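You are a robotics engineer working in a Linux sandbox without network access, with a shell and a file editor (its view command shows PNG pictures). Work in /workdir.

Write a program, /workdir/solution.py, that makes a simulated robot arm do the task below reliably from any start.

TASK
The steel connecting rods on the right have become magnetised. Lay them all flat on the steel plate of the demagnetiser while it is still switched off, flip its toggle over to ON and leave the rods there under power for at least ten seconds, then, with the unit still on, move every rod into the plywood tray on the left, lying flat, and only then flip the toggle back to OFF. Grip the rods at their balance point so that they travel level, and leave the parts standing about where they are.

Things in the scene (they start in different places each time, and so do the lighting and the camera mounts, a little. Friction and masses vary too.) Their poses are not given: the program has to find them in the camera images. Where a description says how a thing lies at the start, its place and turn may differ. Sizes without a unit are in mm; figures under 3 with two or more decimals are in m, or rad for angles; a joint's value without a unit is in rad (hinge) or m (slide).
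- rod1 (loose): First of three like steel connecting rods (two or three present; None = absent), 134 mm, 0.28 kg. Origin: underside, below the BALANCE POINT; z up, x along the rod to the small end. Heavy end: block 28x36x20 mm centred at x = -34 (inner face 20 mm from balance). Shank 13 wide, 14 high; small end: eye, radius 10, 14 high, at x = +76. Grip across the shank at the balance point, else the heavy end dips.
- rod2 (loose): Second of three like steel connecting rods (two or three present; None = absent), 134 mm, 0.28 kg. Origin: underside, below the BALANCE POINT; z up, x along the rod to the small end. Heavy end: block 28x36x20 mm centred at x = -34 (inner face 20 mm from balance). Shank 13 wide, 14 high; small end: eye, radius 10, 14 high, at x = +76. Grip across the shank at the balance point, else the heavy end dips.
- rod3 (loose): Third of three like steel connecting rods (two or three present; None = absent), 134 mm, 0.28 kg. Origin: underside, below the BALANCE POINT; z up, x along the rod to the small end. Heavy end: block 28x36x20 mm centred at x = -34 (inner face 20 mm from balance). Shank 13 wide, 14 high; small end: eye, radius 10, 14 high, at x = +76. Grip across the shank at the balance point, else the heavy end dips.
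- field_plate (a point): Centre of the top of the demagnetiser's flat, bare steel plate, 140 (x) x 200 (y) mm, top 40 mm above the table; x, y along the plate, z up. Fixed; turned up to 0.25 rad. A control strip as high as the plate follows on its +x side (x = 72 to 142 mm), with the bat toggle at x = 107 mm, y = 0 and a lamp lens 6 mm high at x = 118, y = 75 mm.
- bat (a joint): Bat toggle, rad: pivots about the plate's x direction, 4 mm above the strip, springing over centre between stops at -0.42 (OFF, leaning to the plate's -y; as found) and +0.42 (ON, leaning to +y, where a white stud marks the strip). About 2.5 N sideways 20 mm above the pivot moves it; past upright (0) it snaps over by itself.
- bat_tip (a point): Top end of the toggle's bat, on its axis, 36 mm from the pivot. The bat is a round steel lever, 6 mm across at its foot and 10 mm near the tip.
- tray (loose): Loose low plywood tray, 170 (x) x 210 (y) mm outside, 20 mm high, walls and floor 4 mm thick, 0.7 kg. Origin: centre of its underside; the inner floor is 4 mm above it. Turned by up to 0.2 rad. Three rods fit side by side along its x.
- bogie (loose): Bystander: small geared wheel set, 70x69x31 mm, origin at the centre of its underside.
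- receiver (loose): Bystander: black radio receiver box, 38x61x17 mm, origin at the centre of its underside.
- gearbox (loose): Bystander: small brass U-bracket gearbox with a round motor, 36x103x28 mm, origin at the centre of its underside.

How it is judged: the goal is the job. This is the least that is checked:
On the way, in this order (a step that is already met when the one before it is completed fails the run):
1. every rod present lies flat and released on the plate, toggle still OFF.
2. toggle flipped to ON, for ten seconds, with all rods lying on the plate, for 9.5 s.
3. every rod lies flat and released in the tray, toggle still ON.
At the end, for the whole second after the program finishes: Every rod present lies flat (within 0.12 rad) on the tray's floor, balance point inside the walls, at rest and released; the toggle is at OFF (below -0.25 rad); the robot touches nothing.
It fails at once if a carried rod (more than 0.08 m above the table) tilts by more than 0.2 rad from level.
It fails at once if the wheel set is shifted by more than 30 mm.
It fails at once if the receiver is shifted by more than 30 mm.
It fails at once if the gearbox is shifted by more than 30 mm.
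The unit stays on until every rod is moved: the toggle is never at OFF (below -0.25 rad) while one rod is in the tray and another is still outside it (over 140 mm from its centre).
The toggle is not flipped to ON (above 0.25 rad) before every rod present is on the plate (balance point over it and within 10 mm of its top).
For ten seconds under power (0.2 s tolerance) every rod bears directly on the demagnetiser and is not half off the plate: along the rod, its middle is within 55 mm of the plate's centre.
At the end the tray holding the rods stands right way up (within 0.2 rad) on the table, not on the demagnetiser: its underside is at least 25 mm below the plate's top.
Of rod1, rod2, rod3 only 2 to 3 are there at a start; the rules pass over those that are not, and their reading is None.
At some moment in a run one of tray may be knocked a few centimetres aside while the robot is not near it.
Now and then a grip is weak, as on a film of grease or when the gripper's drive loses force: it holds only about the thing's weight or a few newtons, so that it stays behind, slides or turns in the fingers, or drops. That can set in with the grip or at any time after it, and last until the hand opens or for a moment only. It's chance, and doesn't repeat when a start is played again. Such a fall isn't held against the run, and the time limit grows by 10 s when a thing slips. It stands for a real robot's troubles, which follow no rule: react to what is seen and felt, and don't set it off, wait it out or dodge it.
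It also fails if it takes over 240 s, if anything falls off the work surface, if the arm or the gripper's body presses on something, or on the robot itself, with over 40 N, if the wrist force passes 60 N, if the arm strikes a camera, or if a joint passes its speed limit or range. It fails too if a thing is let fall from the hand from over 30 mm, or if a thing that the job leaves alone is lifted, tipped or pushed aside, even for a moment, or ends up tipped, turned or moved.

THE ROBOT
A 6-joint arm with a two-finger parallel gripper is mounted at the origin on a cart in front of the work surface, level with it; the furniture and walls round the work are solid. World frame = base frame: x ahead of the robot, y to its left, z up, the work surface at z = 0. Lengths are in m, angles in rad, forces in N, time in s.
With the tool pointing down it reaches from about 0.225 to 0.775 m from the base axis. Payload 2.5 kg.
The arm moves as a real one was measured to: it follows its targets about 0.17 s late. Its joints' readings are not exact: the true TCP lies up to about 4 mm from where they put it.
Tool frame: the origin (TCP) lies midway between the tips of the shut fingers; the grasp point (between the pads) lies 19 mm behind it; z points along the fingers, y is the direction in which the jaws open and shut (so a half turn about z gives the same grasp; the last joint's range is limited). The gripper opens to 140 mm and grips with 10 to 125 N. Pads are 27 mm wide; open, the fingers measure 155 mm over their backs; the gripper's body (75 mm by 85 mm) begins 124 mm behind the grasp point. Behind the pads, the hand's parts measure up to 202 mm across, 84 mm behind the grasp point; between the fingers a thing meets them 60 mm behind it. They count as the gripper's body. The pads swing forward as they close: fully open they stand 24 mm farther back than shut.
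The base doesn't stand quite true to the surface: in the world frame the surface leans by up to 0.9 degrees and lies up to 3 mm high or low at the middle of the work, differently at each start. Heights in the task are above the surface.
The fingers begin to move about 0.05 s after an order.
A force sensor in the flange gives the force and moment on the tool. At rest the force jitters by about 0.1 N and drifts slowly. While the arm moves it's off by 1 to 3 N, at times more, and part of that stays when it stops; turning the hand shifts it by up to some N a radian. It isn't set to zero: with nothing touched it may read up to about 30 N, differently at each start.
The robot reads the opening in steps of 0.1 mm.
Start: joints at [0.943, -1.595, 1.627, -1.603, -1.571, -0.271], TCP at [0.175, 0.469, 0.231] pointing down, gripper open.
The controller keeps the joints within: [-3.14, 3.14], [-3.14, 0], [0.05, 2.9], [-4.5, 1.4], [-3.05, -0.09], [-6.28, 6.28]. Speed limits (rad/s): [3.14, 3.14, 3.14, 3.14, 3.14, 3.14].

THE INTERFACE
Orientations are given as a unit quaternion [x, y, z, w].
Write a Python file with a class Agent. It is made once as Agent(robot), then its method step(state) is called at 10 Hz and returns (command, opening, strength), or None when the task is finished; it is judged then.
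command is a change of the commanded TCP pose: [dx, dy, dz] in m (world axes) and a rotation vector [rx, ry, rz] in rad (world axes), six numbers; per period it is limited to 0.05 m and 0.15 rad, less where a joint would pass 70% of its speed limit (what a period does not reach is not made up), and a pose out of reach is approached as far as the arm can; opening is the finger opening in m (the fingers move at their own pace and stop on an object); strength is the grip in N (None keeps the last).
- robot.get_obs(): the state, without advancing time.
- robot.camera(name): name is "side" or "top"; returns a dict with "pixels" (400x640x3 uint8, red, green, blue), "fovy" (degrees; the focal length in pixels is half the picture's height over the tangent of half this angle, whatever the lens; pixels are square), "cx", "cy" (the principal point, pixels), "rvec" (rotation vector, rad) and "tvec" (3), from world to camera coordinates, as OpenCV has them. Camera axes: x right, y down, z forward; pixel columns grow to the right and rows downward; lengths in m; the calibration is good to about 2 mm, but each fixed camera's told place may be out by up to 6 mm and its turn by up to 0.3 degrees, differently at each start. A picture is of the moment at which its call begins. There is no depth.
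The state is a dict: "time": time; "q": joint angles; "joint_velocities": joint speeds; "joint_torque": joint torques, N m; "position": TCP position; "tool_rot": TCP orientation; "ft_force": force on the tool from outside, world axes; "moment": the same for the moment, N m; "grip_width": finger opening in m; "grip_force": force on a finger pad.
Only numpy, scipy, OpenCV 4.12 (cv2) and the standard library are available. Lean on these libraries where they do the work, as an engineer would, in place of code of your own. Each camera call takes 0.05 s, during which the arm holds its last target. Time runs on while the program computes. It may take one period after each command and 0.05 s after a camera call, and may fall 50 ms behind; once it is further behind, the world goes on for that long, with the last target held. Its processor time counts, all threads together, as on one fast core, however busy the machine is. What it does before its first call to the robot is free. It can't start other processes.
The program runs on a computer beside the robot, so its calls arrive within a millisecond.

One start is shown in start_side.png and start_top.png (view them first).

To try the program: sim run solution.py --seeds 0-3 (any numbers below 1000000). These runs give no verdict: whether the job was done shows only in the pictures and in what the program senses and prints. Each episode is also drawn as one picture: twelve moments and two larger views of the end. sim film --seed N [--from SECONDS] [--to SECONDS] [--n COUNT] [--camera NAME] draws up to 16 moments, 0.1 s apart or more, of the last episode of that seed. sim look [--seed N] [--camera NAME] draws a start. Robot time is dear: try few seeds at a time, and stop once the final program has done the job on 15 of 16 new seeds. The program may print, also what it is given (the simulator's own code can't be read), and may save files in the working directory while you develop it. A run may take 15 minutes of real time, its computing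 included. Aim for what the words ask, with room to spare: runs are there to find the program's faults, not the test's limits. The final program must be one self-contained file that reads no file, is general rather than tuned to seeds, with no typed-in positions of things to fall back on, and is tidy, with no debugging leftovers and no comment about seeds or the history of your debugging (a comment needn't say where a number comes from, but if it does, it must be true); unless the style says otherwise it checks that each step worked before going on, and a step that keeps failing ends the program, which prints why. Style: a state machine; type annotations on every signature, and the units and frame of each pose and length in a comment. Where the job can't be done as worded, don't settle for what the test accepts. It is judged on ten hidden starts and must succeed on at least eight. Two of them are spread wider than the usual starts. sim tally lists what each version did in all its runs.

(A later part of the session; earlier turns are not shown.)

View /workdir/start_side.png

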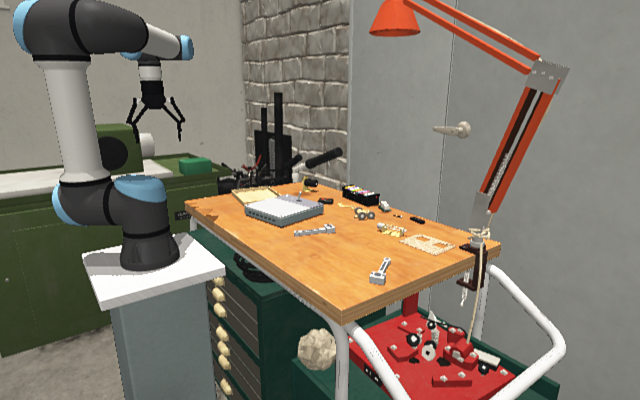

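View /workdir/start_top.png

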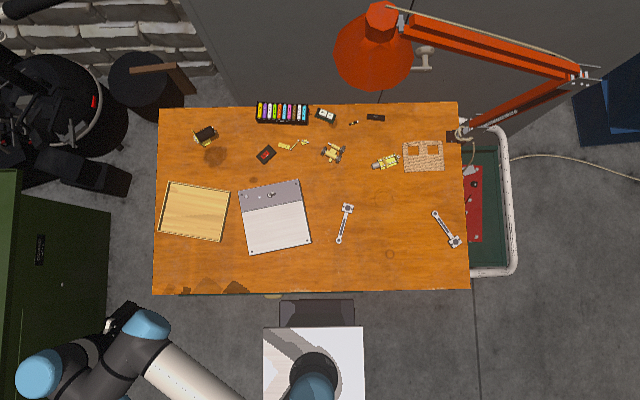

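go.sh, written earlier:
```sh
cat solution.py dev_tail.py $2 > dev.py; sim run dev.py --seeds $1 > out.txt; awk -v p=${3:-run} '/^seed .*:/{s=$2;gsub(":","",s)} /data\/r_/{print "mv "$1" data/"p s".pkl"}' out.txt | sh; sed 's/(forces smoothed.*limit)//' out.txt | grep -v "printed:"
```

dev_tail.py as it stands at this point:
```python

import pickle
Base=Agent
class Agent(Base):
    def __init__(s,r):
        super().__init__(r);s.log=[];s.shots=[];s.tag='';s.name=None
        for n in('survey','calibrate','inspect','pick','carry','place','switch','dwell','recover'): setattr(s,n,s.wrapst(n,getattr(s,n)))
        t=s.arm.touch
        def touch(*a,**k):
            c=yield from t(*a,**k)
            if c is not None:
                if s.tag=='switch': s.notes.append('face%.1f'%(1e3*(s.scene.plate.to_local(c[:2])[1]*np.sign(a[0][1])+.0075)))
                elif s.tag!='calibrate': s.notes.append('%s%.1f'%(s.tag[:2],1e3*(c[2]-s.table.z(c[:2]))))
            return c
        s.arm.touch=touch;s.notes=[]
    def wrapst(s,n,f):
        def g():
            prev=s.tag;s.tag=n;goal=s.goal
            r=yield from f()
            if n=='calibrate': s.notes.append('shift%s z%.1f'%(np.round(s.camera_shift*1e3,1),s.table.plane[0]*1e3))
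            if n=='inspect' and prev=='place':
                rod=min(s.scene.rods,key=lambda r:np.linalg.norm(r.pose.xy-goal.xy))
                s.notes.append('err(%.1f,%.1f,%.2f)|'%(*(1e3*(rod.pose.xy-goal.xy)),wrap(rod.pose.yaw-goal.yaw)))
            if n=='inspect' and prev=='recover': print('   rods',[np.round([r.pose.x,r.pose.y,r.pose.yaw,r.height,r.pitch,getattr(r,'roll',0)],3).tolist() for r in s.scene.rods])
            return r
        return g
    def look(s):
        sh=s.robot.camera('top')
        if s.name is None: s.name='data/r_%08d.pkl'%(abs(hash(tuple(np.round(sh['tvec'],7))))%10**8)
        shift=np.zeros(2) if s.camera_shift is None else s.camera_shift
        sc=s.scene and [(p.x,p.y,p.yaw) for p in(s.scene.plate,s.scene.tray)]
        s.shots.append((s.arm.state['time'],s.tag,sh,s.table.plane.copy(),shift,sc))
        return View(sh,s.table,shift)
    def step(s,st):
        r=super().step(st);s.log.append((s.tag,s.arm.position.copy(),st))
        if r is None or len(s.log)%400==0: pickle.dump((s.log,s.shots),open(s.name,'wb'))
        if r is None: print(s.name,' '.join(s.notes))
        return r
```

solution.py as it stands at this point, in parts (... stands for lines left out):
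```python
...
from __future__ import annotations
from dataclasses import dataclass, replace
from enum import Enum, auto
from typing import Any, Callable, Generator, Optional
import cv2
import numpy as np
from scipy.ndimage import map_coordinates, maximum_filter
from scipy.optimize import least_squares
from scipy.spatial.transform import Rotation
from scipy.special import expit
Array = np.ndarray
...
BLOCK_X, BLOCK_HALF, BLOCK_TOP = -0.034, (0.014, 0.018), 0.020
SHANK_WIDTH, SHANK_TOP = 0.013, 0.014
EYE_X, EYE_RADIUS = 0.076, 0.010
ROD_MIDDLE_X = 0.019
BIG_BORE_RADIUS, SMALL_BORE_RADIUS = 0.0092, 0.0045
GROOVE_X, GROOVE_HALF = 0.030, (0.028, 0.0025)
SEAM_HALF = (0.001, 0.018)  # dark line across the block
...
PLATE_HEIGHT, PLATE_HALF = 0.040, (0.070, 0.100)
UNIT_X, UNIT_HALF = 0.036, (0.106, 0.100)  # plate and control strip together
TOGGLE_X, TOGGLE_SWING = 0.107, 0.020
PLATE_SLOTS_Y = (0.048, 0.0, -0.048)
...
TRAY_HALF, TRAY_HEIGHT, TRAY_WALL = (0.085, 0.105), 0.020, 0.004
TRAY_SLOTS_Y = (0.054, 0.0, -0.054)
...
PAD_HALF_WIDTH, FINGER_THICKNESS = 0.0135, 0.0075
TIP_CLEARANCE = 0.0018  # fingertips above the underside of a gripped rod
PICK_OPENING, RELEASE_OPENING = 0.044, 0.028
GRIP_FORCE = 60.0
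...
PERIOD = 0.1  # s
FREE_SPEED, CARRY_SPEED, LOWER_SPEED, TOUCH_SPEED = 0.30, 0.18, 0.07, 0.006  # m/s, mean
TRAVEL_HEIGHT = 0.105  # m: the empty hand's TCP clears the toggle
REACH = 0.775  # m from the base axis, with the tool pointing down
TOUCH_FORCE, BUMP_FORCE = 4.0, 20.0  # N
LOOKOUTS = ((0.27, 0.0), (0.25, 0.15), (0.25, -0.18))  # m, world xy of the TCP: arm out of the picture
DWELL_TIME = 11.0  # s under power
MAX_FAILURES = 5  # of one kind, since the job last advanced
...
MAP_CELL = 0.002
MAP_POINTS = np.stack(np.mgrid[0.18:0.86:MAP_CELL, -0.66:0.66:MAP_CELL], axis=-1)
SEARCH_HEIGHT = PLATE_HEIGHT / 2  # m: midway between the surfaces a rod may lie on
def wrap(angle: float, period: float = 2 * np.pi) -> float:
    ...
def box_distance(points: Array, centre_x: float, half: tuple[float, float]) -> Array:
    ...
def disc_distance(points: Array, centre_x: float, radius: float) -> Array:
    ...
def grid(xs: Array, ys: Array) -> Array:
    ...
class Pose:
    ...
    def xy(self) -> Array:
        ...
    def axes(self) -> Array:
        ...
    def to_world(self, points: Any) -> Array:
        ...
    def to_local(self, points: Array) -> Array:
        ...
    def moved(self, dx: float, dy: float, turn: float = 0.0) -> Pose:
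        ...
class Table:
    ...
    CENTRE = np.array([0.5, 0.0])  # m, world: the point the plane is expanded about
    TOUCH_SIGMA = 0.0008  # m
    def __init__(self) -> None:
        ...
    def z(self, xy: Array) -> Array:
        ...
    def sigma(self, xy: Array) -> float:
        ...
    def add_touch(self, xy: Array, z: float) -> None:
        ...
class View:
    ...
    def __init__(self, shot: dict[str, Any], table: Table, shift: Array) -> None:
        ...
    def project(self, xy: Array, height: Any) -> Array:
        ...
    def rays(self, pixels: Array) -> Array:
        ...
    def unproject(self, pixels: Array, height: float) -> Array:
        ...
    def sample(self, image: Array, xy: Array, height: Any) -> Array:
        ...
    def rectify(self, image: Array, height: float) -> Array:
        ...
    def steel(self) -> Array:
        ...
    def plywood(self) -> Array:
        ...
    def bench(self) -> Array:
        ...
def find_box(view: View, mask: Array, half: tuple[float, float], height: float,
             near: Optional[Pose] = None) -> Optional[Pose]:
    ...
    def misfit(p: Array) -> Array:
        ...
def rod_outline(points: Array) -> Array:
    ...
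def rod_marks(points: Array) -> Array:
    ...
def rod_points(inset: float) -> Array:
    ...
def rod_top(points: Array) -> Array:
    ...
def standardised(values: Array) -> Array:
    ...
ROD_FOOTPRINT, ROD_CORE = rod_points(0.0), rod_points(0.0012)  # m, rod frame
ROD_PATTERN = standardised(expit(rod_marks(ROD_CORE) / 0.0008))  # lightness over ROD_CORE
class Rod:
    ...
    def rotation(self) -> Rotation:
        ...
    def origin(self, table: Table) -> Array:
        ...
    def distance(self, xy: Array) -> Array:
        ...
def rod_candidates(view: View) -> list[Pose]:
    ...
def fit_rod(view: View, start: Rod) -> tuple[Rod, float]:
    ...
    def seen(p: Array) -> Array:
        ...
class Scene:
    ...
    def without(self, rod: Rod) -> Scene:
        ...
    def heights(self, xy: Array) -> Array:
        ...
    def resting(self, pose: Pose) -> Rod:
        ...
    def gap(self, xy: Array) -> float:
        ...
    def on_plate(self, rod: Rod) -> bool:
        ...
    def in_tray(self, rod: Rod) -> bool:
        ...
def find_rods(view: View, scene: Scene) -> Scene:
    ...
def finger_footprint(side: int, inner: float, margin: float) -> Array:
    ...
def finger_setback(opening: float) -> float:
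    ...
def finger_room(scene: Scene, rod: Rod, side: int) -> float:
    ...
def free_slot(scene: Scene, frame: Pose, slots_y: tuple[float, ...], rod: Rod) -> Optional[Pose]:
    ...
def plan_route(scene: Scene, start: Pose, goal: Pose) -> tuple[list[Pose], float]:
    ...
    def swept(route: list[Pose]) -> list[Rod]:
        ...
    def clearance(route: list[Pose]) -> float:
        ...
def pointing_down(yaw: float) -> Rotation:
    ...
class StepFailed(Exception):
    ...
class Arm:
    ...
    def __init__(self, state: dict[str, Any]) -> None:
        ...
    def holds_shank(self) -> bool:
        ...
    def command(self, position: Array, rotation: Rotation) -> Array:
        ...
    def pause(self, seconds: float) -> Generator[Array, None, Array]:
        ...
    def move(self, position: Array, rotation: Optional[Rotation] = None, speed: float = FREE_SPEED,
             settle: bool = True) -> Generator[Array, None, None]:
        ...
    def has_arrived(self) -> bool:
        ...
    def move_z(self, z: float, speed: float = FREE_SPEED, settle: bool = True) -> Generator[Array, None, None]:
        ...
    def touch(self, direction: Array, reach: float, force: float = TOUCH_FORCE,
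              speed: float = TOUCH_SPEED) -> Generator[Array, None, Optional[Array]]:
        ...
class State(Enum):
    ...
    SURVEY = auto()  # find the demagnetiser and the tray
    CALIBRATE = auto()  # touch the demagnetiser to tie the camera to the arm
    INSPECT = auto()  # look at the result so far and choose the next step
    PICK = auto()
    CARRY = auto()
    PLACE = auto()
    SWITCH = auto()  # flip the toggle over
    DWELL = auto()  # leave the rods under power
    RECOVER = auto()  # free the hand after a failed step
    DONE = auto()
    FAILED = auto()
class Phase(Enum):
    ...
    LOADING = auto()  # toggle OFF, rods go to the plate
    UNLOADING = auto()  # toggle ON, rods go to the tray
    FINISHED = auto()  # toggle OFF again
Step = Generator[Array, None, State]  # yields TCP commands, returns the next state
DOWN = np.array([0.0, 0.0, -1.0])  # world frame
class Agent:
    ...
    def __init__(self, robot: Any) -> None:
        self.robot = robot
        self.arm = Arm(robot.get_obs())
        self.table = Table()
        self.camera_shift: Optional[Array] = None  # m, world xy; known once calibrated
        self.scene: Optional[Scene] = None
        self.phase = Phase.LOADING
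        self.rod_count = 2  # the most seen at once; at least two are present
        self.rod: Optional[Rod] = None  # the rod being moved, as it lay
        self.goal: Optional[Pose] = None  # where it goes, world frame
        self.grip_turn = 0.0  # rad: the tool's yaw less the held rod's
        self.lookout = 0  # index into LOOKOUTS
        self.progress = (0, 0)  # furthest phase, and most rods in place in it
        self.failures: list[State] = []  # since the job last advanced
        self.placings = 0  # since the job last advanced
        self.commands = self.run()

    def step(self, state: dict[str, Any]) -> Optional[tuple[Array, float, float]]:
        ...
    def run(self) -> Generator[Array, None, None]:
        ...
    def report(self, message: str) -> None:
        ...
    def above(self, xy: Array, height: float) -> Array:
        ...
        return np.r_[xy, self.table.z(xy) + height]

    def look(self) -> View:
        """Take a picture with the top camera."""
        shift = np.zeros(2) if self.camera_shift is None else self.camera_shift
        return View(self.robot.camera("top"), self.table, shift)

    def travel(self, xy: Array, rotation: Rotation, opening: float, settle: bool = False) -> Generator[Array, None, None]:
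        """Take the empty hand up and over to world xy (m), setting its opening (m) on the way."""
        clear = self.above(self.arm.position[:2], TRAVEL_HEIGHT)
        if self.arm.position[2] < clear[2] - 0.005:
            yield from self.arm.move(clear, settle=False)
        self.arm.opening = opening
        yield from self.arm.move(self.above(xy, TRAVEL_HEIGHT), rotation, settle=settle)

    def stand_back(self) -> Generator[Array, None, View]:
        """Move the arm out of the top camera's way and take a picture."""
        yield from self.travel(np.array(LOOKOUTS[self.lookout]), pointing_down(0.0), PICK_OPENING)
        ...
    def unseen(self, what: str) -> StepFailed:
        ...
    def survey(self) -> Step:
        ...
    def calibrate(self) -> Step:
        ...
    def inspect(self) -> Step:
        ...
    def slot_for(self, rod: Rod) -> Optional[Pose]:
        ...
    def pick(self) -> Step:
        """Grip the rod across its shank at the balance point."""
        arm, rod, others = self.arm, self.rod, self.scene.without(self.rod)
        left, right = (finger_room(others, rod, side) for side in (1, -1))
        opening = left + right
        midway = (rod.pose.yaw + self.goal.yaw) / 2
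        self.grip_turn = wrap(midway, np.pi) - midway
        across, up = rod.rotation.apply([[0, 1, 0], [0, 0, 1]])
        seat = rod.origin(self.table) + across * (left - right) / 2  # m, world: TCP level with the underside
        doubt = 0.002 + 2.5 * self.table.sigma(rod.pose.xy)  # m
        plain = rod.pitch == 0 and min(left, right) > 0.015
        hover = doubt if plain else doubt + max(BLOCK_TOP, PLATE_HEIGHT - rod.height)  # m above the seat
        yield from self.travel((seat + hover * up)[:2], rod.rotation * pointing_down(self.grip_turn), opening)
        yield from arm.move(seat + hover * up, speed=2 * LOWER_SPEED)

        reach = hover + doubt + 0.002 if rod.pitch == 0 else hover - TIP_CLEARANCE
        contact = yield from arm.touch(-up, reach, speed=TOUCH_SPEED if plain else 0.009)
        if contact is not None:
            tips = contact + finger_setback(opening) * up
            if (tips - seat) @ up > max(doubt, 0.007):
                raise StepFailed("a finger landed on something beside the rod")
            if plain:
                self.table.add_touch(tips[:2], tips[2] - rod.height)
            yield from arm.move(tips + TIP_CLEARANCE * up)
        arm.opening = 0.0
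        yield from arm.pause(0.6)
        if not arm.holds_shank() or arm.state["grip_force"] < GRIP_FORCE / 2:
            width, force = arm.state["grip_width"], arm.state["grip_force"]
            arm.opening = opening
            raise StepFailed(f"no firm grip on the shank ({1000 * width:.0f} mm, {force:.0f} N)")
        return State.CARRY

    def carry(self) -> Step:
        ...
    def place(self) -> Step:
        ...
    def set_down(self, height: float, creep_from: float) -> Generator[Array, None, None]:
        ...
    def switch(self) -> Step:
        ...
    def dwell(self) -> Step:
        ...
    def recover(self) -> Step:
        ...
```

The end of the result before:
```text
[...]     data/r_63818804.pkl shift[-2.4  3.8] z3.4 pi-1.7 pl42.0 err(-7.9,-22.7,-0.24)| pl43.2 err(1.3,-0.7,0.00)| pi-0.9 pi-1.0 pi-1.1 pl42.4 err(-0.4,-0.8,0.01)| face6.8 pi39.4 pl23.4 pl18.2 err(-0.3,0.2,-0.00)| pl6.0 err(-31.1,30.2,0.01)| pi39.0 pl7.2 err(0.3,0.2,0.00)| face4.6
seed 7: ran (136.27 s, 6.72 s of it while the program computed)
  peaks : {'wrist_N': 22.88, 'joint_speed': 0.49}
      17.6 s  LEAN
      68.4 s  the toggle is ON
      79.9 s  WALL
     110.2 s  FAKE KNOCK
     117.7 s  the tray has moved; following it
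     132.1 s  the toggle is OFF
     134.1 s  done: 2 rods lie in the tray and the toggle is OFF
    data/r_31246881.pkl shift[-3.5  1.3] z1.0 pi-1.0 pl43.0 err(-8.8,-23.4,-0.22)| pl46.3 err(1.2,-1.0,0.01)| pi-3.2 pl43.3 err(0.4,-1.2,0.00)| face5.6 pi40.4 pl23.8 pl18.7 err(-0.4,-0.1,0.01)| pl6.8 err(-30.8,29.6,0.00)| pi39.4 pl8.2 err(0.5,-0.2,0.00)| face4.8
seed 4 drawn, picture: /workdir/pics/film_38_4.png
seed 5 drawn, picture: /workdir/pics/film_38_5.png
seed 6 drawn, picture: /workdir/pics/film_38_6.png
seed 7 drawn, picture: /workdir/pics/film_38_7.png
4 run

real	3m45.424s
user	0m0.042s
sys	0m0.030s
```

```bash
cd /workdir; python3 - <<'E'
s=open('solution.py').read()
def rep(a,b,n=1):
    global s
    assert s.count(a)==n,(a,s.count(a));s=s.replace(a,b)
rep("        self.lookout = 0 ","        self.grip_shift = 0.0  # m, rod frame x: correction after the pads have caught the block\n        self.lookout = 0 ")
rep("across, up = rod.rotation.apply([[0, 1, 0], [0, 0, 1]])","offset, up = rod.rotation.apply([[self.grip_shift, (left - right) / 2, 0], [0, 0, 1]])")
rep("+ across * (left - right) / 2 ","+ offset ")
rep("""            arm.opening = opening
            raise StepFailed(f"no firm grip on the shank ({1000 * width:.0f} mm, {force:.0f} N)")
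""","""            arm.opening = opening
            if width > 2 * SHANK_WIDTH:
                self.grip_shift += 0.005
            raise StepFailed(f"no firm grip on the shank ({1000 * width:.0f} mm, {force:.0f} N)")
        self.grip_shift = 0.0
""")
rep("    def travel(self, xy: Array, rotation: Rotation, opening: float, settle: bool = False)","    def travel(self, xy: Array, rotation: Rotation, opening: float)")
rep("rotation, settle=settle)","rotation, settle=False)")
open('solution.py','w').write(s)
E
awk 'length>120{print FILENAME": "FNR}' solution.py; cat solution.py | sed -n '1,70p;330,400p'; wc -l solution.py
```

```bash
cd /workdir; time sim run solution.py --seeds 100-115 | sed 's/(forces smoothed.*limit)//' | grep -v printed: | tee final.txt
```

```text
"""Demagnetise connecting rods: table -> plate, ON, wait, plate -> tray, OFF.

Units are m, rad, s, N and N m throughout. Frames:
  world  the robot's base as its joint readings give it: x ahead, y left, z up
  rod    origin under the balance point, x to the small end, z up
  plate  origin at the centre of the steel plate's top, x to the control strip
  tray   origin at the centre of the tray's underside, x along its short side
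  tool   origin (TCP) between the shut fingertips, z along the fingers
A "height" is measured up from the table's surface; a "z" is a world coordinate.
"""
from __future__ import annotations

from dataclasses import dataclass, replace
from enum import Enum, auto
from typing import Any, Callable, Generator, Optional

import cv2
import numpy as np
from scipy.ndimage import map_coordinates, maximum_filter
from scipy.optimize import least_squares
from scipy.spatial.transform import Rotation
from scipy.special import expit

Array = np.ndarray

# Rod, m, rod frame.
BLOCK_X, BLOCK_HALF, BLOCK_TOP = -0.034, (0.014, 0.018), 0.020
SHANK_WIDTH, SHANK_TOP = 0.013, 0.014
EYE_X, EYE_RADIUS = 0.076, 0.010
ROD_MIDDLE_X = 0.019
BIG_BORE_RADIUS, SMALL_BORE_RADIUS = 0.0092, 0.0045
GROOVE_X, GROOVE_HALF = 0.030, (0.028, 0.0025)
SEAM_HALF = (0.001, 0.018)  # dark line across the block

# Demagnetiser, m, plate frame (PLATE_HEIGHT: above the table).
PLATE_HEIGHT, PLATE_HALF = 0.040, (0.070, 0.100)
UNIT_X, UNIT_HALF = 0.036, (0.106, 0.100)  # plate and control strip together
TOGGLE_X, TOGGLE_SWING = 0.107, 0.020
PLATE_SLOTS_Y = (0.048, 0.0, -0.048)

# Tray, m, tray frame.
TRAY_HALF, TRAY_HEIGHT, TRAY_WALL = (0.085, 0.105), 0.020, 0.004
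TRAY_SLOTS_Y = (0.054, 0.0, -0.054)

# Gripper: lengths in m, tool frame; forces in N.
PAD_HALF_WIDTH, FINGER_THICKNESS = 0.0135, 0.0075
TIP_CLEARANCE = 0.0018  # fingertips above the underside of a gripped rod
PICK_OPENING, RELEASE_OPENING = 0.044, 0.028
GRIP_FORCE = 60.0

# Motion.
PERIOD = 0.1  # s
FREE_SPEED, CARRY_SPEED, LOWER_SPEED, TOUCH_SPEED = 0.30, 0.18, 0.07, 0.006  # m/s, mean
TRAVEL_HEIGHT = 0.105  # m: the empty hand's TCP clears the toggle
REACH = 0.775  # m from the base axis, with the tool pointing down
TOUCH_FORCE, BUMP_FORCE = 4.0, 20.0  # N
LOOKOUTS = ((0.27, 0.0), (0.25, 0.15), (0.25, -0.18))  # m, world xy of the TCP: arm out of the picture

DWELL_TIME = 11.0  # s under power
MAX_FAILURES = 5  # of one kind, since the job last advanced

# Rectified top view: its cell size (m) and the cells' world xy (m).
MAP_CELL = 0.002
MAP_POINTS = np.stack(np.mgrid[0.18:0.86:MAP_CELL, -0.66:0.66:MAP_CELL], axis=-1)
SEARCH_HEIGHT = PLATE_HEIGHT / 2  # m: midway between the surfaces a rod may lie on


def wrap(angle: float, period: float = 2 * np.pi) -> float:
    """The equivalent angle (rad) nearest to zero."""
    return (angle + period / 2) % period - period / 2
    """Refine a rod's world pose on the marks on its top; also gives how well they match (up to 1)."""
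    face = np.c_[ROD_CORE, rod_top(ROD_CORE)]  # m, rod frame

    def seen(p: Array) -> Array:
        """Standardised lightness of the picture over the top of a rod at world pose p."""
        points = replace(start, pose=Pose(*p)).rotation.apply(face)
        pixels = view.project(p[:2] + points[:, :2], start.height + points[:, 2])
        return standardised(map_coordinates(view.whiteness, pixels.T[::-1], float, order=1))

    fit = least_squares(lambda p: seen(p) - ROD_PATTERN, np.r_[start.pose.xy, start.pose.yaw],
                        x_scale=[0.001, 0.001, 0.02], max_nfev=15)
    return replace(start, pose=Pose(*fit.x)), float(np.mean(seen(fit.x) * ROD_PATTERN))


@dataclass(frozen=True)
class Scene:
    """Where things are: world poses of the plate and the tray, and the rods."""

    plate: Pose
    tray: Pose
    rods: tuple[Rod, ...] = ()

    def without(self, rod: Rod) -> Scene:
        """The scene with one rod taken away."""
        return replace(self, rods=tuple(other for other in self.rods if other is not rod))

    def heights(self, xy: Array) -> Array:
        """Height (m) of whatever is uppermost at world xy (m)."""
        in_tray = box_distance(self.tray.to_local(xy), 0, TRAY_HALF)
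        layers = [PLATE_HEIGHT * (box_distance(self.plate.to_local(xy), UNIT_X, UNIT_HALF) < 0),
                  np.select([in_tray < -TRAY_WALL, in_tray < 0], [TRAY_WALL, TRAY_HEIGHT])]
        layers += [(rod.distance(xy) < 0) * (rod.height + rod_top(rod.pose.to_local(xy))) for rod in self.rods]
        return np.max(layers, axis=0)

    def resting(self, pose: Pose) -> Rod:
        """How a rod at a world pose comes to rest: with its balance point as low as it can be."""
        slopes = np.arange(-60, 61) / 100
        needed = (self.heights(pose.to_world(ROD_CORE)) - slopes[:, None] * ROD_CORE[:, 0]).max(axis=1)
        return Rod(pose, float(needed.min()), float(np.arctan(slopes[needed.argmin()])))

    def gap(self, xy: Array) -> float:
        """Least distance (m) of world xy points (m) from any rod."""
        return min((rod.distance(xy).min() for rod in self.rods), default=np.inf)

    def on_plate(self, rod: Rod) -> bool:
        """Whether a rod lies flat and squarely on the plate."""
        extent = np.abs(self.plate.to_local(rod.pose.to_world(ROD_FOOTPRINT))).max(axis=0)
        off_centre = rod.pose.to_local(self.plate.xy)[0] - ROD_MIDDLE_X
        return bool(abs(rod.height - PLATE_HEIGHT) < 0.001 and abs(off_centre) < 0.035
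                    and np.all(extent < np.add(PLATE_HALF, (0.008, 0.0))))

    def in_tray(self, rod: Rod) -> bool:
        """Whether a rod lies flat on the tray's floor."""
        return bool(abs(rod.height - TRAY_WALL) < 0.001 and abs(rod.pitch) < 0.02
                    and box_distance(self.tray.to_local(rod.pose.xy), 0, TRAY_HALF) < 0)


def find_rods(view: View, scene: Scene) -> Scene:
    """The scene with the rods that the picture shows."""
    scene = replace(scene, rods=())
    for pose in rod_candidates(view):
        rod = Rod(pose, SEARCH_HEIGHT)
        for _ in range(3):
            rested = scene.resting(rod.pose)
            pixel = view.project(rod.pose.xy[None], rod.height + SHANK_TOP)
            xy = view.unproject(pixel, rested.height + SHANK_TOP)[0]
            rod, match = fit_rod(view, replace(rested, pose=Pose(*xy, rod.pose.yaw)))
        if match > 0.6 and scene.gap(rod.pose.to_world([(BLOCK_X, 0)])) > -0.008:
            scene = replace(scene, rods=scene.rods + (rod,))
    return scene

857 solution.py
```

```text
seed 100: ran (106.04 s, 5.49 s of it while the program computed)
  peaks : {'wrist_N': 28.82, 'joint_speed': 0.44}
      54.7 s  the toggle is ON
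     102.0 s  the toggle is OFF
     104.0 s  done: 2 rods lie in the tray and the toggle is OFF
seed 101: ran (108.41 s, 6.26 s of it while the program computed)
  peaks : {'wrist_N': 20.24, 'joint_speed': 0.34}
      54.7 s  the toggle is ON
     103.9 s  the toggle is OFF
     106.1 s  done: 2 rods lie in the tray and the toggle is OFF
seed 102: ran (154.51 s, 10.41 s of it while the program computed)
  peaks : {'wrist_N': 23.84, 'joint_speed': 0.36}
      40.3 s  CARRY failed: the rod slipped out of the fingers; trying again
      48.7 s  PICK failed: no firm grip on the shank (12 mm, 9 N); trying again
      87.4 s  the toggle is ON
     150.4 s  the toggle is OFF
     152.5 s  done: 3 rods lie in the tray and the toggle is OFF
seed 103: ran (109.78 s, 6.43 s of it while the program computed)
  peaks : {'wrist_N': 16.78, 'joint_speed': 0.34}
      53.6 s  the toggle is ON
     105.1 s  the toggle is OFF
     107.3 s  done: 2 rods lie in the tray and the toggle is OFF
seed 104: ran (105.86 s, 4.91 s of it while the program computed)
  peaks : {'wrist_N': 26.49, 'joint_speed': 0.38}
      55.0 s  the toggle is ON
     101.8 s  the toggle is OFF
     103.8 s  done: 2 rods lie in the tray and the toggle is OFF
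seed 105: ran (110.78 s, 7.08 s of it while the program computed)
  peaks : {'wrist_N': 32.83, 'joint_speed': 0.41}
      52.8 s  the toggle is ON
      69.6 s  PICK failed: no firm grip on the shank (12 mm, 9 N); trying again
     106.8 s  the toggle is OFF
     108.7 s  done: 2 rods lie in the tray and the toggle is OFF
seed 106: ran (103.15 s, 5.0 s of it while the program computed)
  peaks : {'wrist_N': 23.01, 'joint_speed': 0.39}
      53.6 s  the toggle is ON
      99.2 s  the toggle is OFF
     101.1 s  done: 2 rods lie in the tray and the toggle is OFF
seed 107: ran (103.72 s, 5.17 s of it while the program computed)
  peaks : {'wrist_N': 29.72, 'joint_speed': 0.39}
      53.2 s  the toggle is ON
      99.7 s  the toggle is OFF
     101.6 s  done: 2 rods lie in the tray and the toggle is OFF
seed 108: ran (111.79 s, 6.69 s of it while the program computed)
  peaks : {'wrist_N': 27.46, 'joint_speed': 0.34}
      54.1 s  the toggle is ON
      70.9 s  PICK failed: no firm grip on the shank (13 mm, 6 N); trying again
     107.5 s  the toggle is OFF
     109.5 s  done: 2 rods lie in the tray and the toggle is OFF
seed 109: ran (145.55 s, 8.9 s of it while the program computed)
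  peaks : {'wrist_N': 22.01, 'joint_speed': 0.47}
      54.9 s  CARRY failed: the rod slipped out of the fingers; trying again
      80.1 s  the toggle is ON
     141.0 s  the toggle is OFF
     143.1 s  done: 3 rods lie in the tray and the toggle is OFF
seed 110: ran (105.52 s, 6.17 s of it while the program computed)
  peaks : {'wrist_N': 19.6, 'joint_speed': 0.35}
      53.7 s  the toggle is ON
     101.1 s  the toggle is OFF
     103.2 s  done: 2 rods lie in the tray and the toggle is OFF
seed 111: ran (107.01 s, 5.86 s of it while the program computed)
  peaks : {'wrist_N': 22.47, 'joint_speed': 0.46}
      53.3 s  the toggle is ON
     102.9 s  the toggle is OFF
     104.9 s  done: 2 rods lie in the tray and the toggle is OFF
seed 112: ran (130.92 s, 7.52 s of it while the program computed)
  peaks : {'wrist_N': 23.16, 'joint_speed': 0.4}
      66.5 s  the toggle is ON
     126.9 s  the toggle is OFF
     129.0 s  done: 3 rods lie in the tray and the toggle is OFF
seed 113: ran (104.91 s, 5.56 s of it while the program computed)
  peaks : {'wrist_N': 23.05, 'joint_speed': 0.37}
      54.0 s  the toggle is ON
     100.8 s  the toggle is OFF
     102.8 s  done: 2 rods lie in the tray and the toggle is OFF
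seed 114: stopped at 105.14 s: the arm or the gripper's body pressed on something with over 40 N (105.14 s, 4.58 s of it while the program computed)
  peaks : {'wrist_N': 46.12, 'joint_speed': 0.46}
      71.2 s  the toggle is ON
      96.1 s  CARRY failed: the arm did not reach its target; trying again
seed 115: ran (135.06 s, 6.96 s of it while the program computed)
  peaks : {'wrist_N': 28.91, 'joint_speed': 0.38}
      68.9 s  the toggle is ON
     131.2 s  the toggle is OFF
     133.2 s  done: 3 rods lie in the tray and the toggle is OFF
seed 100 drawn, picture: /workdir/pics/film_54_100.png
seed 101 drawn, picture: /workdir/pics/film_54_101.png
seed 102 drawn, picture: /workdir/pics/film_54_102.png
seed 103 drawn, picture: /workdir/pics/film_54_103.png
seed 104 drawn, picture: /workdir/pics/film_54_104.png
seed 105 drawn, picture: /workdir/pics/film_54_105.png
seed 106 drawn, picture: /workdir/pics/film_54_106.png
seed 107 drawn, picture: /workdir/pics/film_54_107.png
seed 108 drawn, picture: /workdir/pics/film_54_108.png
seed 109 drawn, picture: /workdir/pics/film_54_109.png
seed 110 drawn, picture: /workdir/pics/film_54_110.png
seed 111 drawn, picture: /workdir/pics/film_54_111.png
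seed 112 drawn, picture: /workdir/pics/film_54_112.png
seed 113 drawn, picture: /workdir/pics/film_54_113.png
seed 114 drawn, picture: /workdir/pics/film_54_114.png
seed 115 drawn, picture: /workdir/pics/film_54_115.png
16 run

real	11m9.874s
user	0m0.028s
sys	0m0.015s
```

```bash
cd /workdir; python3 - <<'E'
import cv2,numpy as np
a=[cv2.resize(cv2.imread(f'pics/film_54_{i}.png')[775:1025,90:490],None,fx=1.25,fy=1.25,interpolation=cv2.INTER_CUBIC) for i in range(100,116)]
cv2.imwrite('pics/a.png',np.vstack([np.hstack(a[i:i+4]) for i in range(0,16,4)]))
E
sim film --seed 114 --from 93 --to 105.1 --n 12
```

View /workdir/pics/a.png

View /workdir/pics/film_54_114.png

```text
picture: /workdir/pics/part_1_114.png
```

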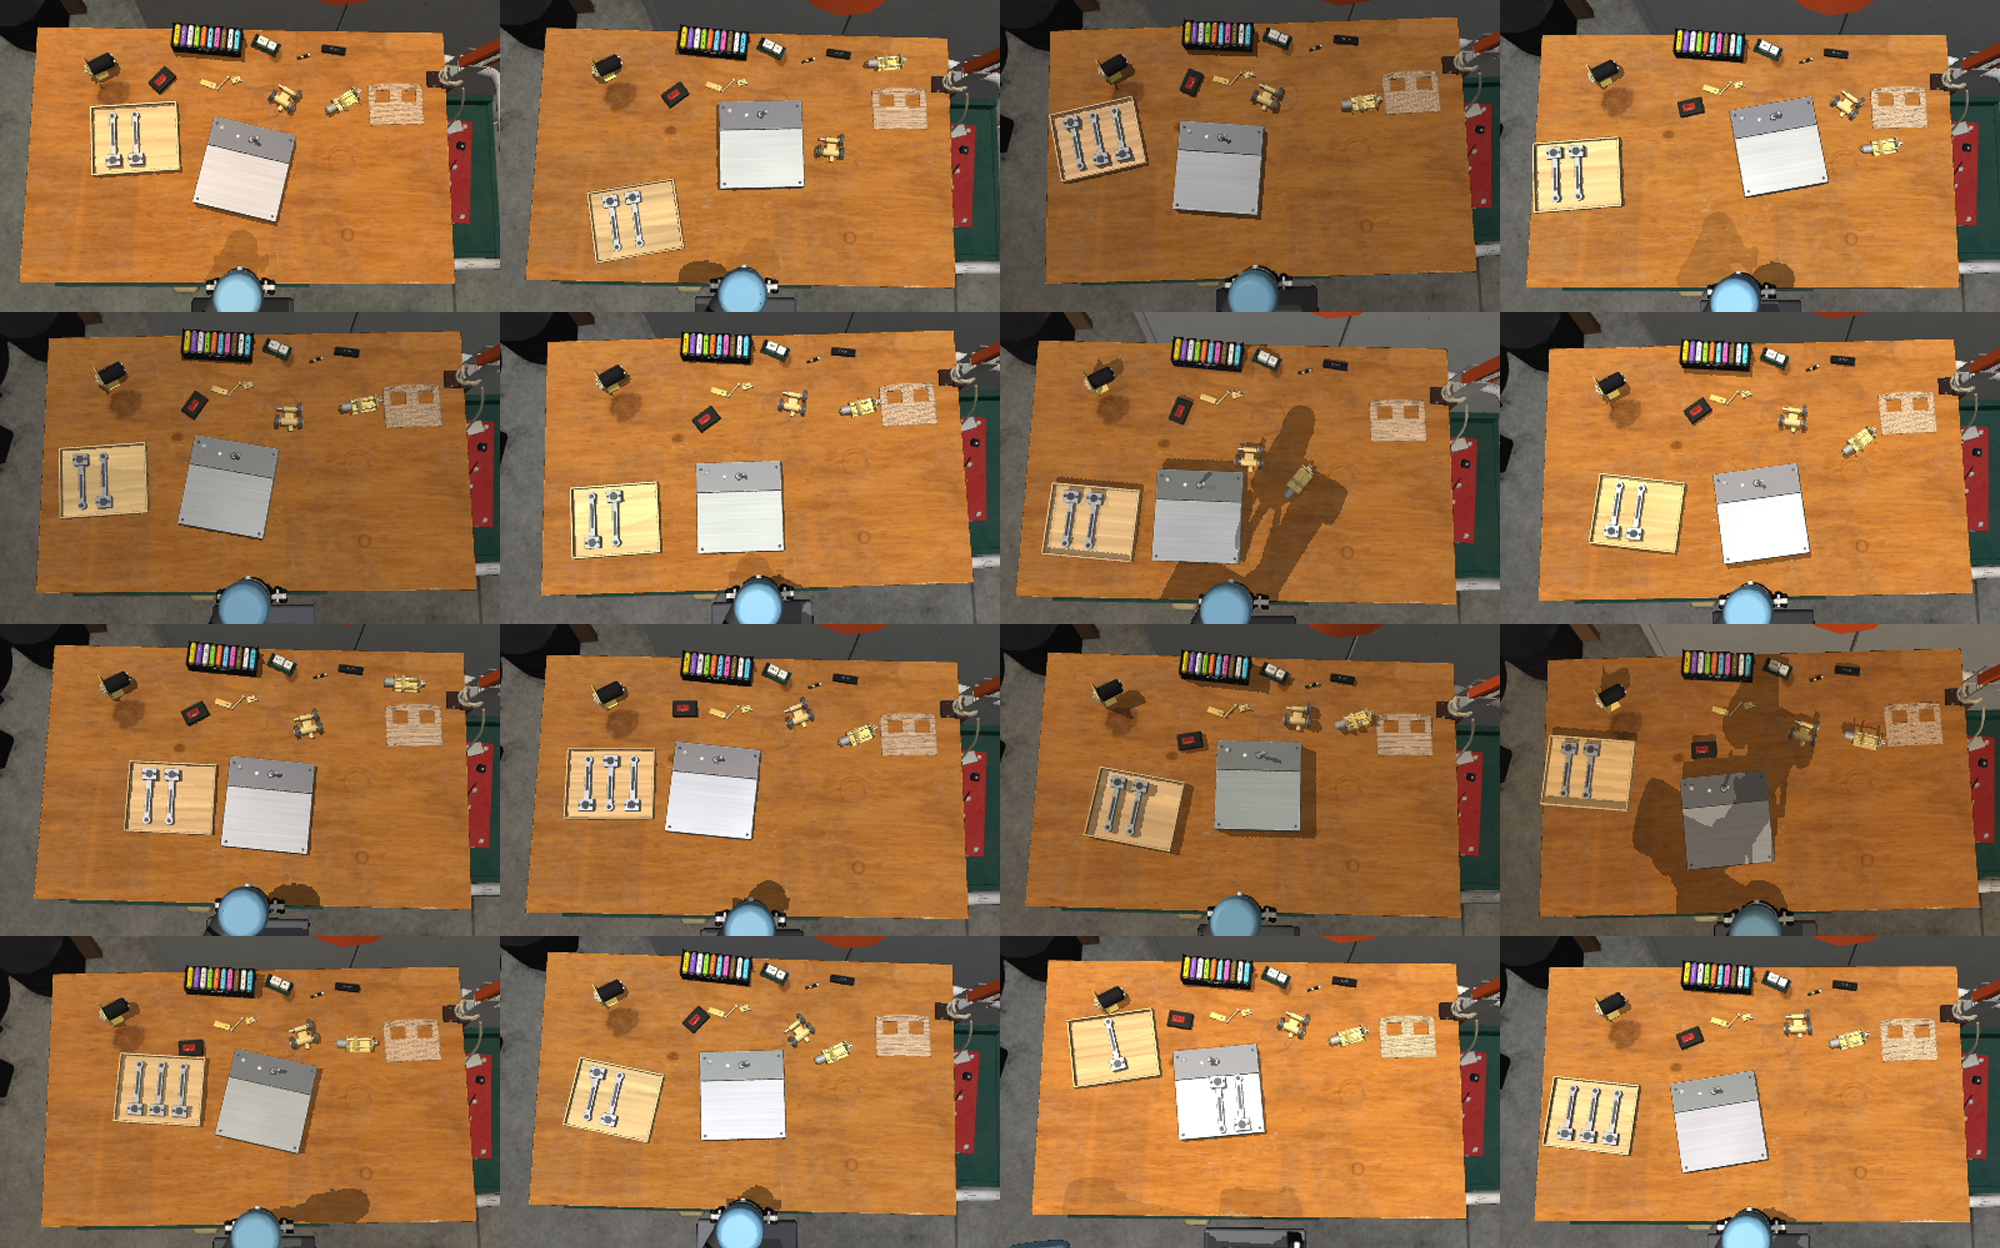

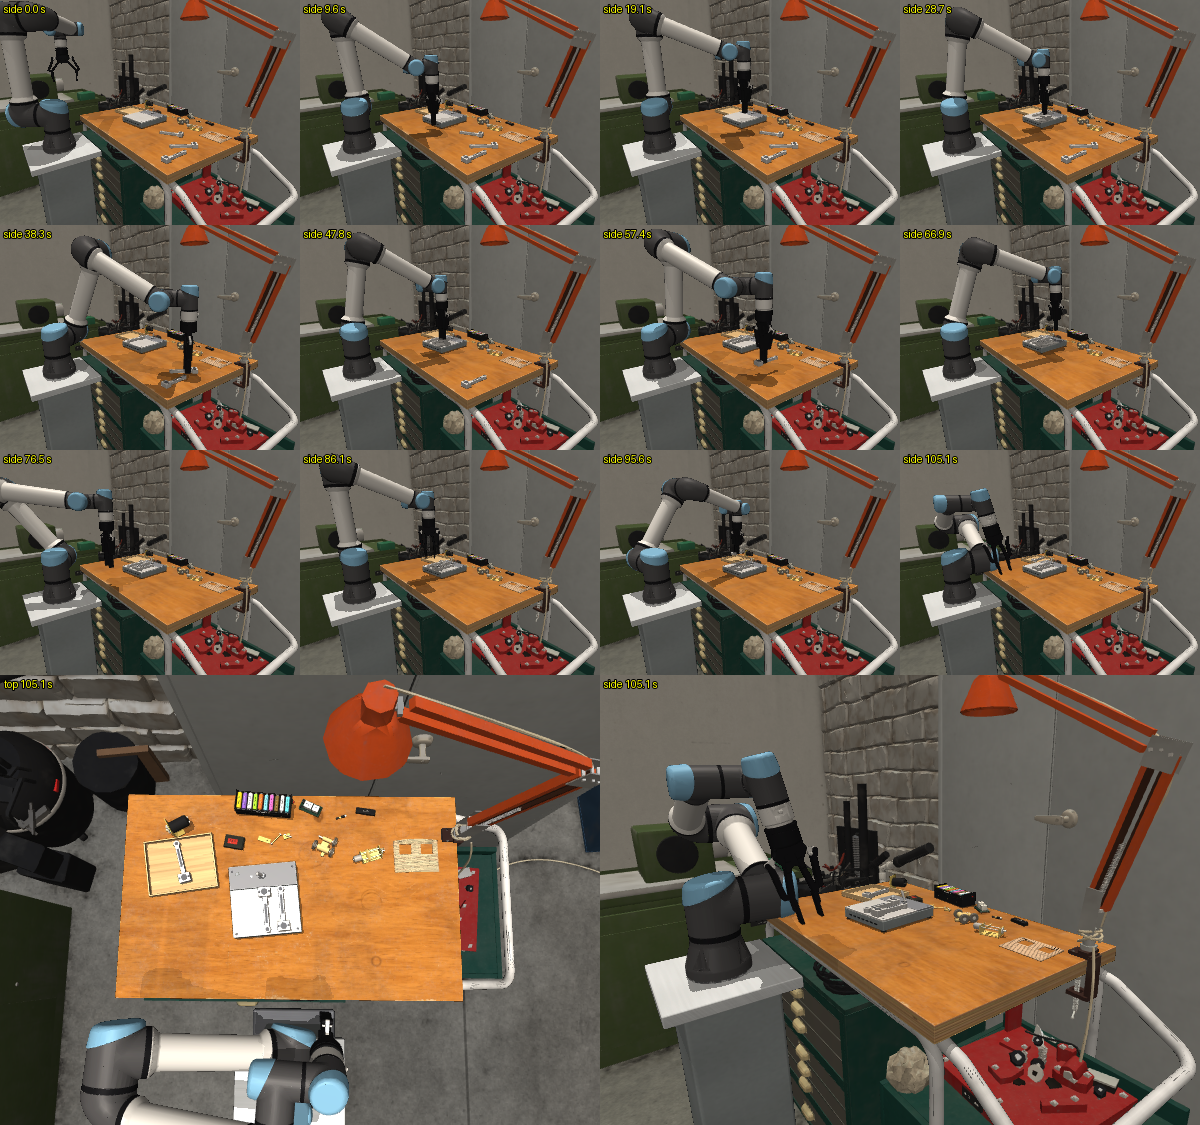

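```bash
cd /workdir; sed -i 's/len(s.log)%400==0/len(s.log)%100==0/' dev_tail.py
cat > inj.py <<'E'

Dev=Agent
class Agent(Dev):
    def step(s,st):
        if s.phase is Phase.UNLOADING and (np.linalg.norm(st['position'][:2])>.7 or s.failures) and len(s.log)%2==0:
            print('%.1f'%st['time'],s.tag,np.round(s.arm.position*1e3),round(np.linalg.norm(st['position'][:2]),3),np.round((st['position']-s.arm.position)*1e3,1),np.round((Rotation.from_quat(st['tool_rot'])*s.arm.rotation.inv()).as_rotvec(),2),np.round(st['q'],2),np.round(st['ft_force']))
        return super().step(st)
E
sh go.sh 114 inj.py | cut -c1-190 | head -90
```

```text
seed 114: stopped at 105.32 s: the arm or the gripper's body pressed on something with over 40 N (105.32 s, 4.76 s of it while the program computed)
  peaks : {'wrist_N': 45.68, 'joint_speed': 0.46}
      71.3 s  the toggle is ON
    94.0 carry [619. 353.  56.] 0.701 [ -5.4 -13.5  -0.3] [-0.    0.    0.16] [ 0.31 -1.03  1.36 -1.9  -1.57  5.82] [-0. -1. -1.]
    94.2 carry [625. 368.  56.] 0.715 [ -4.7 -11.6  -0.3] [-0.    0.    0.13] [ 0.33 -1.    1.31 -1.88 -1.57  6.03] [-1. -0. -1.]
    94.4 carry [629. 379.  55.] 0.726 [ -3.6 -10.2  -0.3] [0.   0.   0.11] [ 0.35 -0.97  1.27 -1.87 -1.57  6.21] [-1. -0. -2.]
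    94.6 carry [633. 388.  55.] 0.732 [  3.6 -25.8  -0.4] [0.02 0.01 0.12] [ 0.32 -0.96  1.25 -1.86 -1.55  6.27] [-0.  0. -1.]
    94.8 carry [634. 392.  55.] 0.733 [ 11.6 -44.7  -0.4] [0.04 0.01 0.13] [ 0.29 -0.96  1.25 -1.86 -1.53  6.28] [ 0. -1. -2.]
    95.0 carry [634. 393.  55.] 0.734 [ 15.8 -52.7  -0.4] [0.05 0.01 0.12] [ 0.27 -0.96  1.25 -1.86 -1.52  6.28] [-0. -2. -2.]
    95.2 carry [634. 393.  55.] 0.734 [ 16.6 -54.   -0.4] [0.05 0.01 0.12] [ 0.27 -0.96  1.25 -1.86 -1.52  6.28] [-1. -1. -1.]
    95.4 carry [634. 393.  55.] 0.734 [ 16.7 -54.1  -0.4] [0.05 0.01 0.11] [ 0.27 -0.96  1.25 -1.86 -1.52  6.28] [-1. -1. -1.]
    95.6 carry [634. 393.  55.] 0.734 [ 16.7 -54.1  -0.4] [0.05 0.01 0.11] [ 0.27 -0.96  1.25 -1.86 -1.52  6.28] [-1. -1. -2.]
    95.8 carry [634. 393.  55.] 0.734 [ 16.7 -54.1  -0.4] [0.05 0.01 0.11] [ 0.27 -0.96  1.25 -1.86 -1.52  6.28] [-0. -2. -1.]
    96.0 carry [634. 393.  55.] 0.734 [ 16.7 -54.1  -0.4] [0.05 0.01 0.11] [ 0.27 -0.96  1.25 -1.86 -1.52  6.28] [-0. -1. -1.]
      96.0 s  CARRY failed: the arm did not reach its target; trying again
    96.2 recover [651. 338.  55.] 0.734 [0. 0. 0.] [0. 0. 0.] [ 0.27 -0.96  1.25 -1.86 -1.52  6.28] [-0. -1. -2.]
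    96.4 recover [651. 338.  55.] 0.734 [0. 0. 0.] [0. 0. 0.] [ 0.27 -0.96  1.25 -1.86 -1.52  6.28] [-0. -2. -1.]
    96.6 recover [651. 338.  52.] 0.734 [0.  0.  2.8] [ 0. -0.  0.] [ 0.27 -0.96  1.25 -1.86 -1.52  6.28] [-0. -1. -1.]
    96.8 recover [651. 338.  35.] 0.734 [ 0.1  0.  12.6] [ 0. -0.  0.] [ 0.27 -0.96  1.27 -1.88 -1.52  6.28] [-1. -1. -2.]
    97.0 recover [651. 338.  18.] 0.734 [ 0.1  0.  12.8] [ 0. -0. -0.] [ 0.27 -0.94  1.29 -1.91 -1.52  6.28] [-1. -1. -1.]
    97.2 recover [651. 338.  15.] 0.734 [-0.1 -0.   2.9] [-0.  0. -0.] [ 0.27 -0.93  1.3  -1.94 -1.52  6.28] [ 1. -0. -2.]
    97.4 recover [651. 338.  15.] 0.734 [-0.1 -0.   0.2] [-0.  0.  0.] [ 0.27 -0.93  1.31 -1.95 -1.52  6.28] [ 0. -1. -1.]
    97.6 recover [651. 338.  14.] 0.734 [-0.  -0.   0.8] [ 0. -0.  0.] [ 0.27 -0.93  1.31 -1.95 -1.52  6.28] [ 0. -1. -1.]
    97.8 recover [651. 338.  13.] 0.734 [-0.  -0.   1.2] [ 0. -0.  0.] [ 0.27 -0.93  1.31 -1.95 -1.52  6.28] [ 0. -1. -1.]
    98.0 recover [651. 338.  11.] 0.734 [-0.  -0.   1.3] [-0.  0.  0.] [ 0.27 -0.93  1.31 -1.95 -1.52  6.28] [-0. -2. -1.]
    98.2 recover [651. 338.  10.] 0.734 [-0.  -0.   1.3] [0. 0. 0.] [ 0.27 -0.93  1.31 -1.96 -1.52  6.28] [-0. -1. -2.]
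    98.4 recover [651. 338.   8.] 0.734 [-0.  -0.   1.3] [ 0. -0. -0.] [ 0.27 -0.92  1.32 -1.96 -1.52  6.28] [ 0. -1. -1.]
    98.6 recover [651. 338.   6.] 0.734 [-0.  -0.   1.3] [ 0. -0. -0.] [ 0.27 -0.92  1.32 -1.96 -1.52  6.28] [ 0. -1. -0.]
    98.8 recover [651. 338.   5.] 0.734 [-0.  -0.   1.3] [ 0. -0. -0.] [ 0.27 -0.92  1.32 -1.97 -1.52  6.28] [ 0. -1. -1.]
    99.0 recover [651. 338.   3.] 0.734 [0.1 0.  1.4] [ 0. -0. -0.] [ 0.27 -0.92  1.32 -1.97 -1.52  6.28] [-1. -1.  1.]
    99.2 recover [651. 339.   5.] 0.734 [ 0.2  0.1 -0.6] [ 0. -0.  0.] [ 0.27 -0.92  1.32 -1.97 -1.52  6.28] [-2. -1.  7.]
    99.4 recover [651. 339.   5.] 0.734 [0.2 0.  0. ] [ 0. -0.  0.] [ 0.27 -0.92  1.32 -1.97 -1.52  6.28] [ 0. -0. -1.]
    99.6 recover [651. 339.   5.] 0.734 [0.2 0.1 0.4] [ 0. -0. -0.] [ 0.27 -0.92  1.32 -1.97 -1.52  6.28] [ 0. -0.  2.]
    99.8 recover [651. 339.   5.] 0.734 [0.2 0.1 0.4] [ 0. -0. -0.] [ 0.27 -0.92  1.32 -1.97 -1.52  6.28] [ 0. -0.  2.]
    100.0 inspect [651. 339.  24.] 0.734 [  0.    0.  -14.8] [ 0. -0. -0.] [ 0.27 -0.92  1.31 -1.96 -1.52  6.28] [ 0. -1.  1.]
    100.2 inspect [651. 339.  63.] 0.734 [  0.3   0.1 -29.3] [ 0. -0. -0.] [ 0.27 -0.94  1.28 -1.91 -1.52  6.28] [ 1. -1.  1.]
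    100.4 inspect [651. 339.  96.] 0.735 [  0.6   0.2 -24.6] [ 0. -0.  0.] [ 0.27 -0.97  1.23 -1.83 -1.52  6.28] [-0. -2.  2.]
    100.6 inspect [648. 335. 101.] 0.734 [ 4.1  3.3 -4.9] [ 0. -0.  0.] [ 0.27 -0.99  1.19 -1.77 -1.52  6.28] [ 1. -0.  2.]
    100.8 inspect [620. 311. 101.] 0.721 [21.2 18.5 -0.2] [ 0.   -0.    0.01] [ 0.26 -1.02  1.23 -1.78 -1.52  6.28] [ 1. -0.  1.]
    101.0 inspect [572. 268. 101.] 0.679 [37.6 32.4  0.7] [0.01 0.   0.03] [ 0.24 -1.12  1.38 -1.83 -1.52  6.28] [0. 1. 1.]
    101.2 inspect [511. 214. 102.] 0.614 [48.5 41.2  1.4] [0.01 0.   0.03] [ 0.19 -1.27  1.59 -1.89 -1.53  6.26] [-1. -1.  3.]
    101.4 inspect [444. 154. 102.] 0.536 [53.3 44.6  2.1] [0.01 0.   0.04] [ 0.11 -1.45  1.81 -1.92 -1.54  6.23] [0. 0. 2.]
    101.6 inspect [379.  97. 102.] 0.453 [51.9 42.9  2.5] [0.01 0.   0.04] [-0.   -1.65  2.01 -1.93 -1.55  6.16] [-0. -1.  1.]
    101.8 inspect [323.  47. 102.] 0.377 [44.6 36.4  2.5] [ 0.01 -0.    0.03] [-0.15 -1.86  2.17 -1.88 -1.56  6.06] [1. 0. 1.]
    102.0 inspect [285.  13. 102.] 0.318 [31.5 25.5  1.9] [ 0.   -0.    0.02] [-0.32 -2.04  2.28 -1.81 -1.56  5.93] [-1. -1.  0.]
    102.2 inspect [270.   0. 102.] 0.283 [12.7 10.   1.1] [ 0.   -0.    0.01] [-0.46 -2.16  2.34 -1.75 -1.57  5.81] [-1. -1.  2.]
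    102.4 inspect [270.   0. 102.] 0.272 [1.8 1.2 0.6] [ 0. -0.  0.] [-0.51 -2.2   2.35 -1.72 -1.57  5.77] [-0. -1.  1.]
       rods [[0.506, 0.029, 0.104, 0.04, 0.0, 0.0], [0.651, 0.337, 0.279, 0.004, 0.0, 0.0], [0.538, 0.08, -3.038, 0.04, 0.0, 0.0]]
seed 114 drawn, picture: /workdir/pics/film_55_114.png
1 run
```

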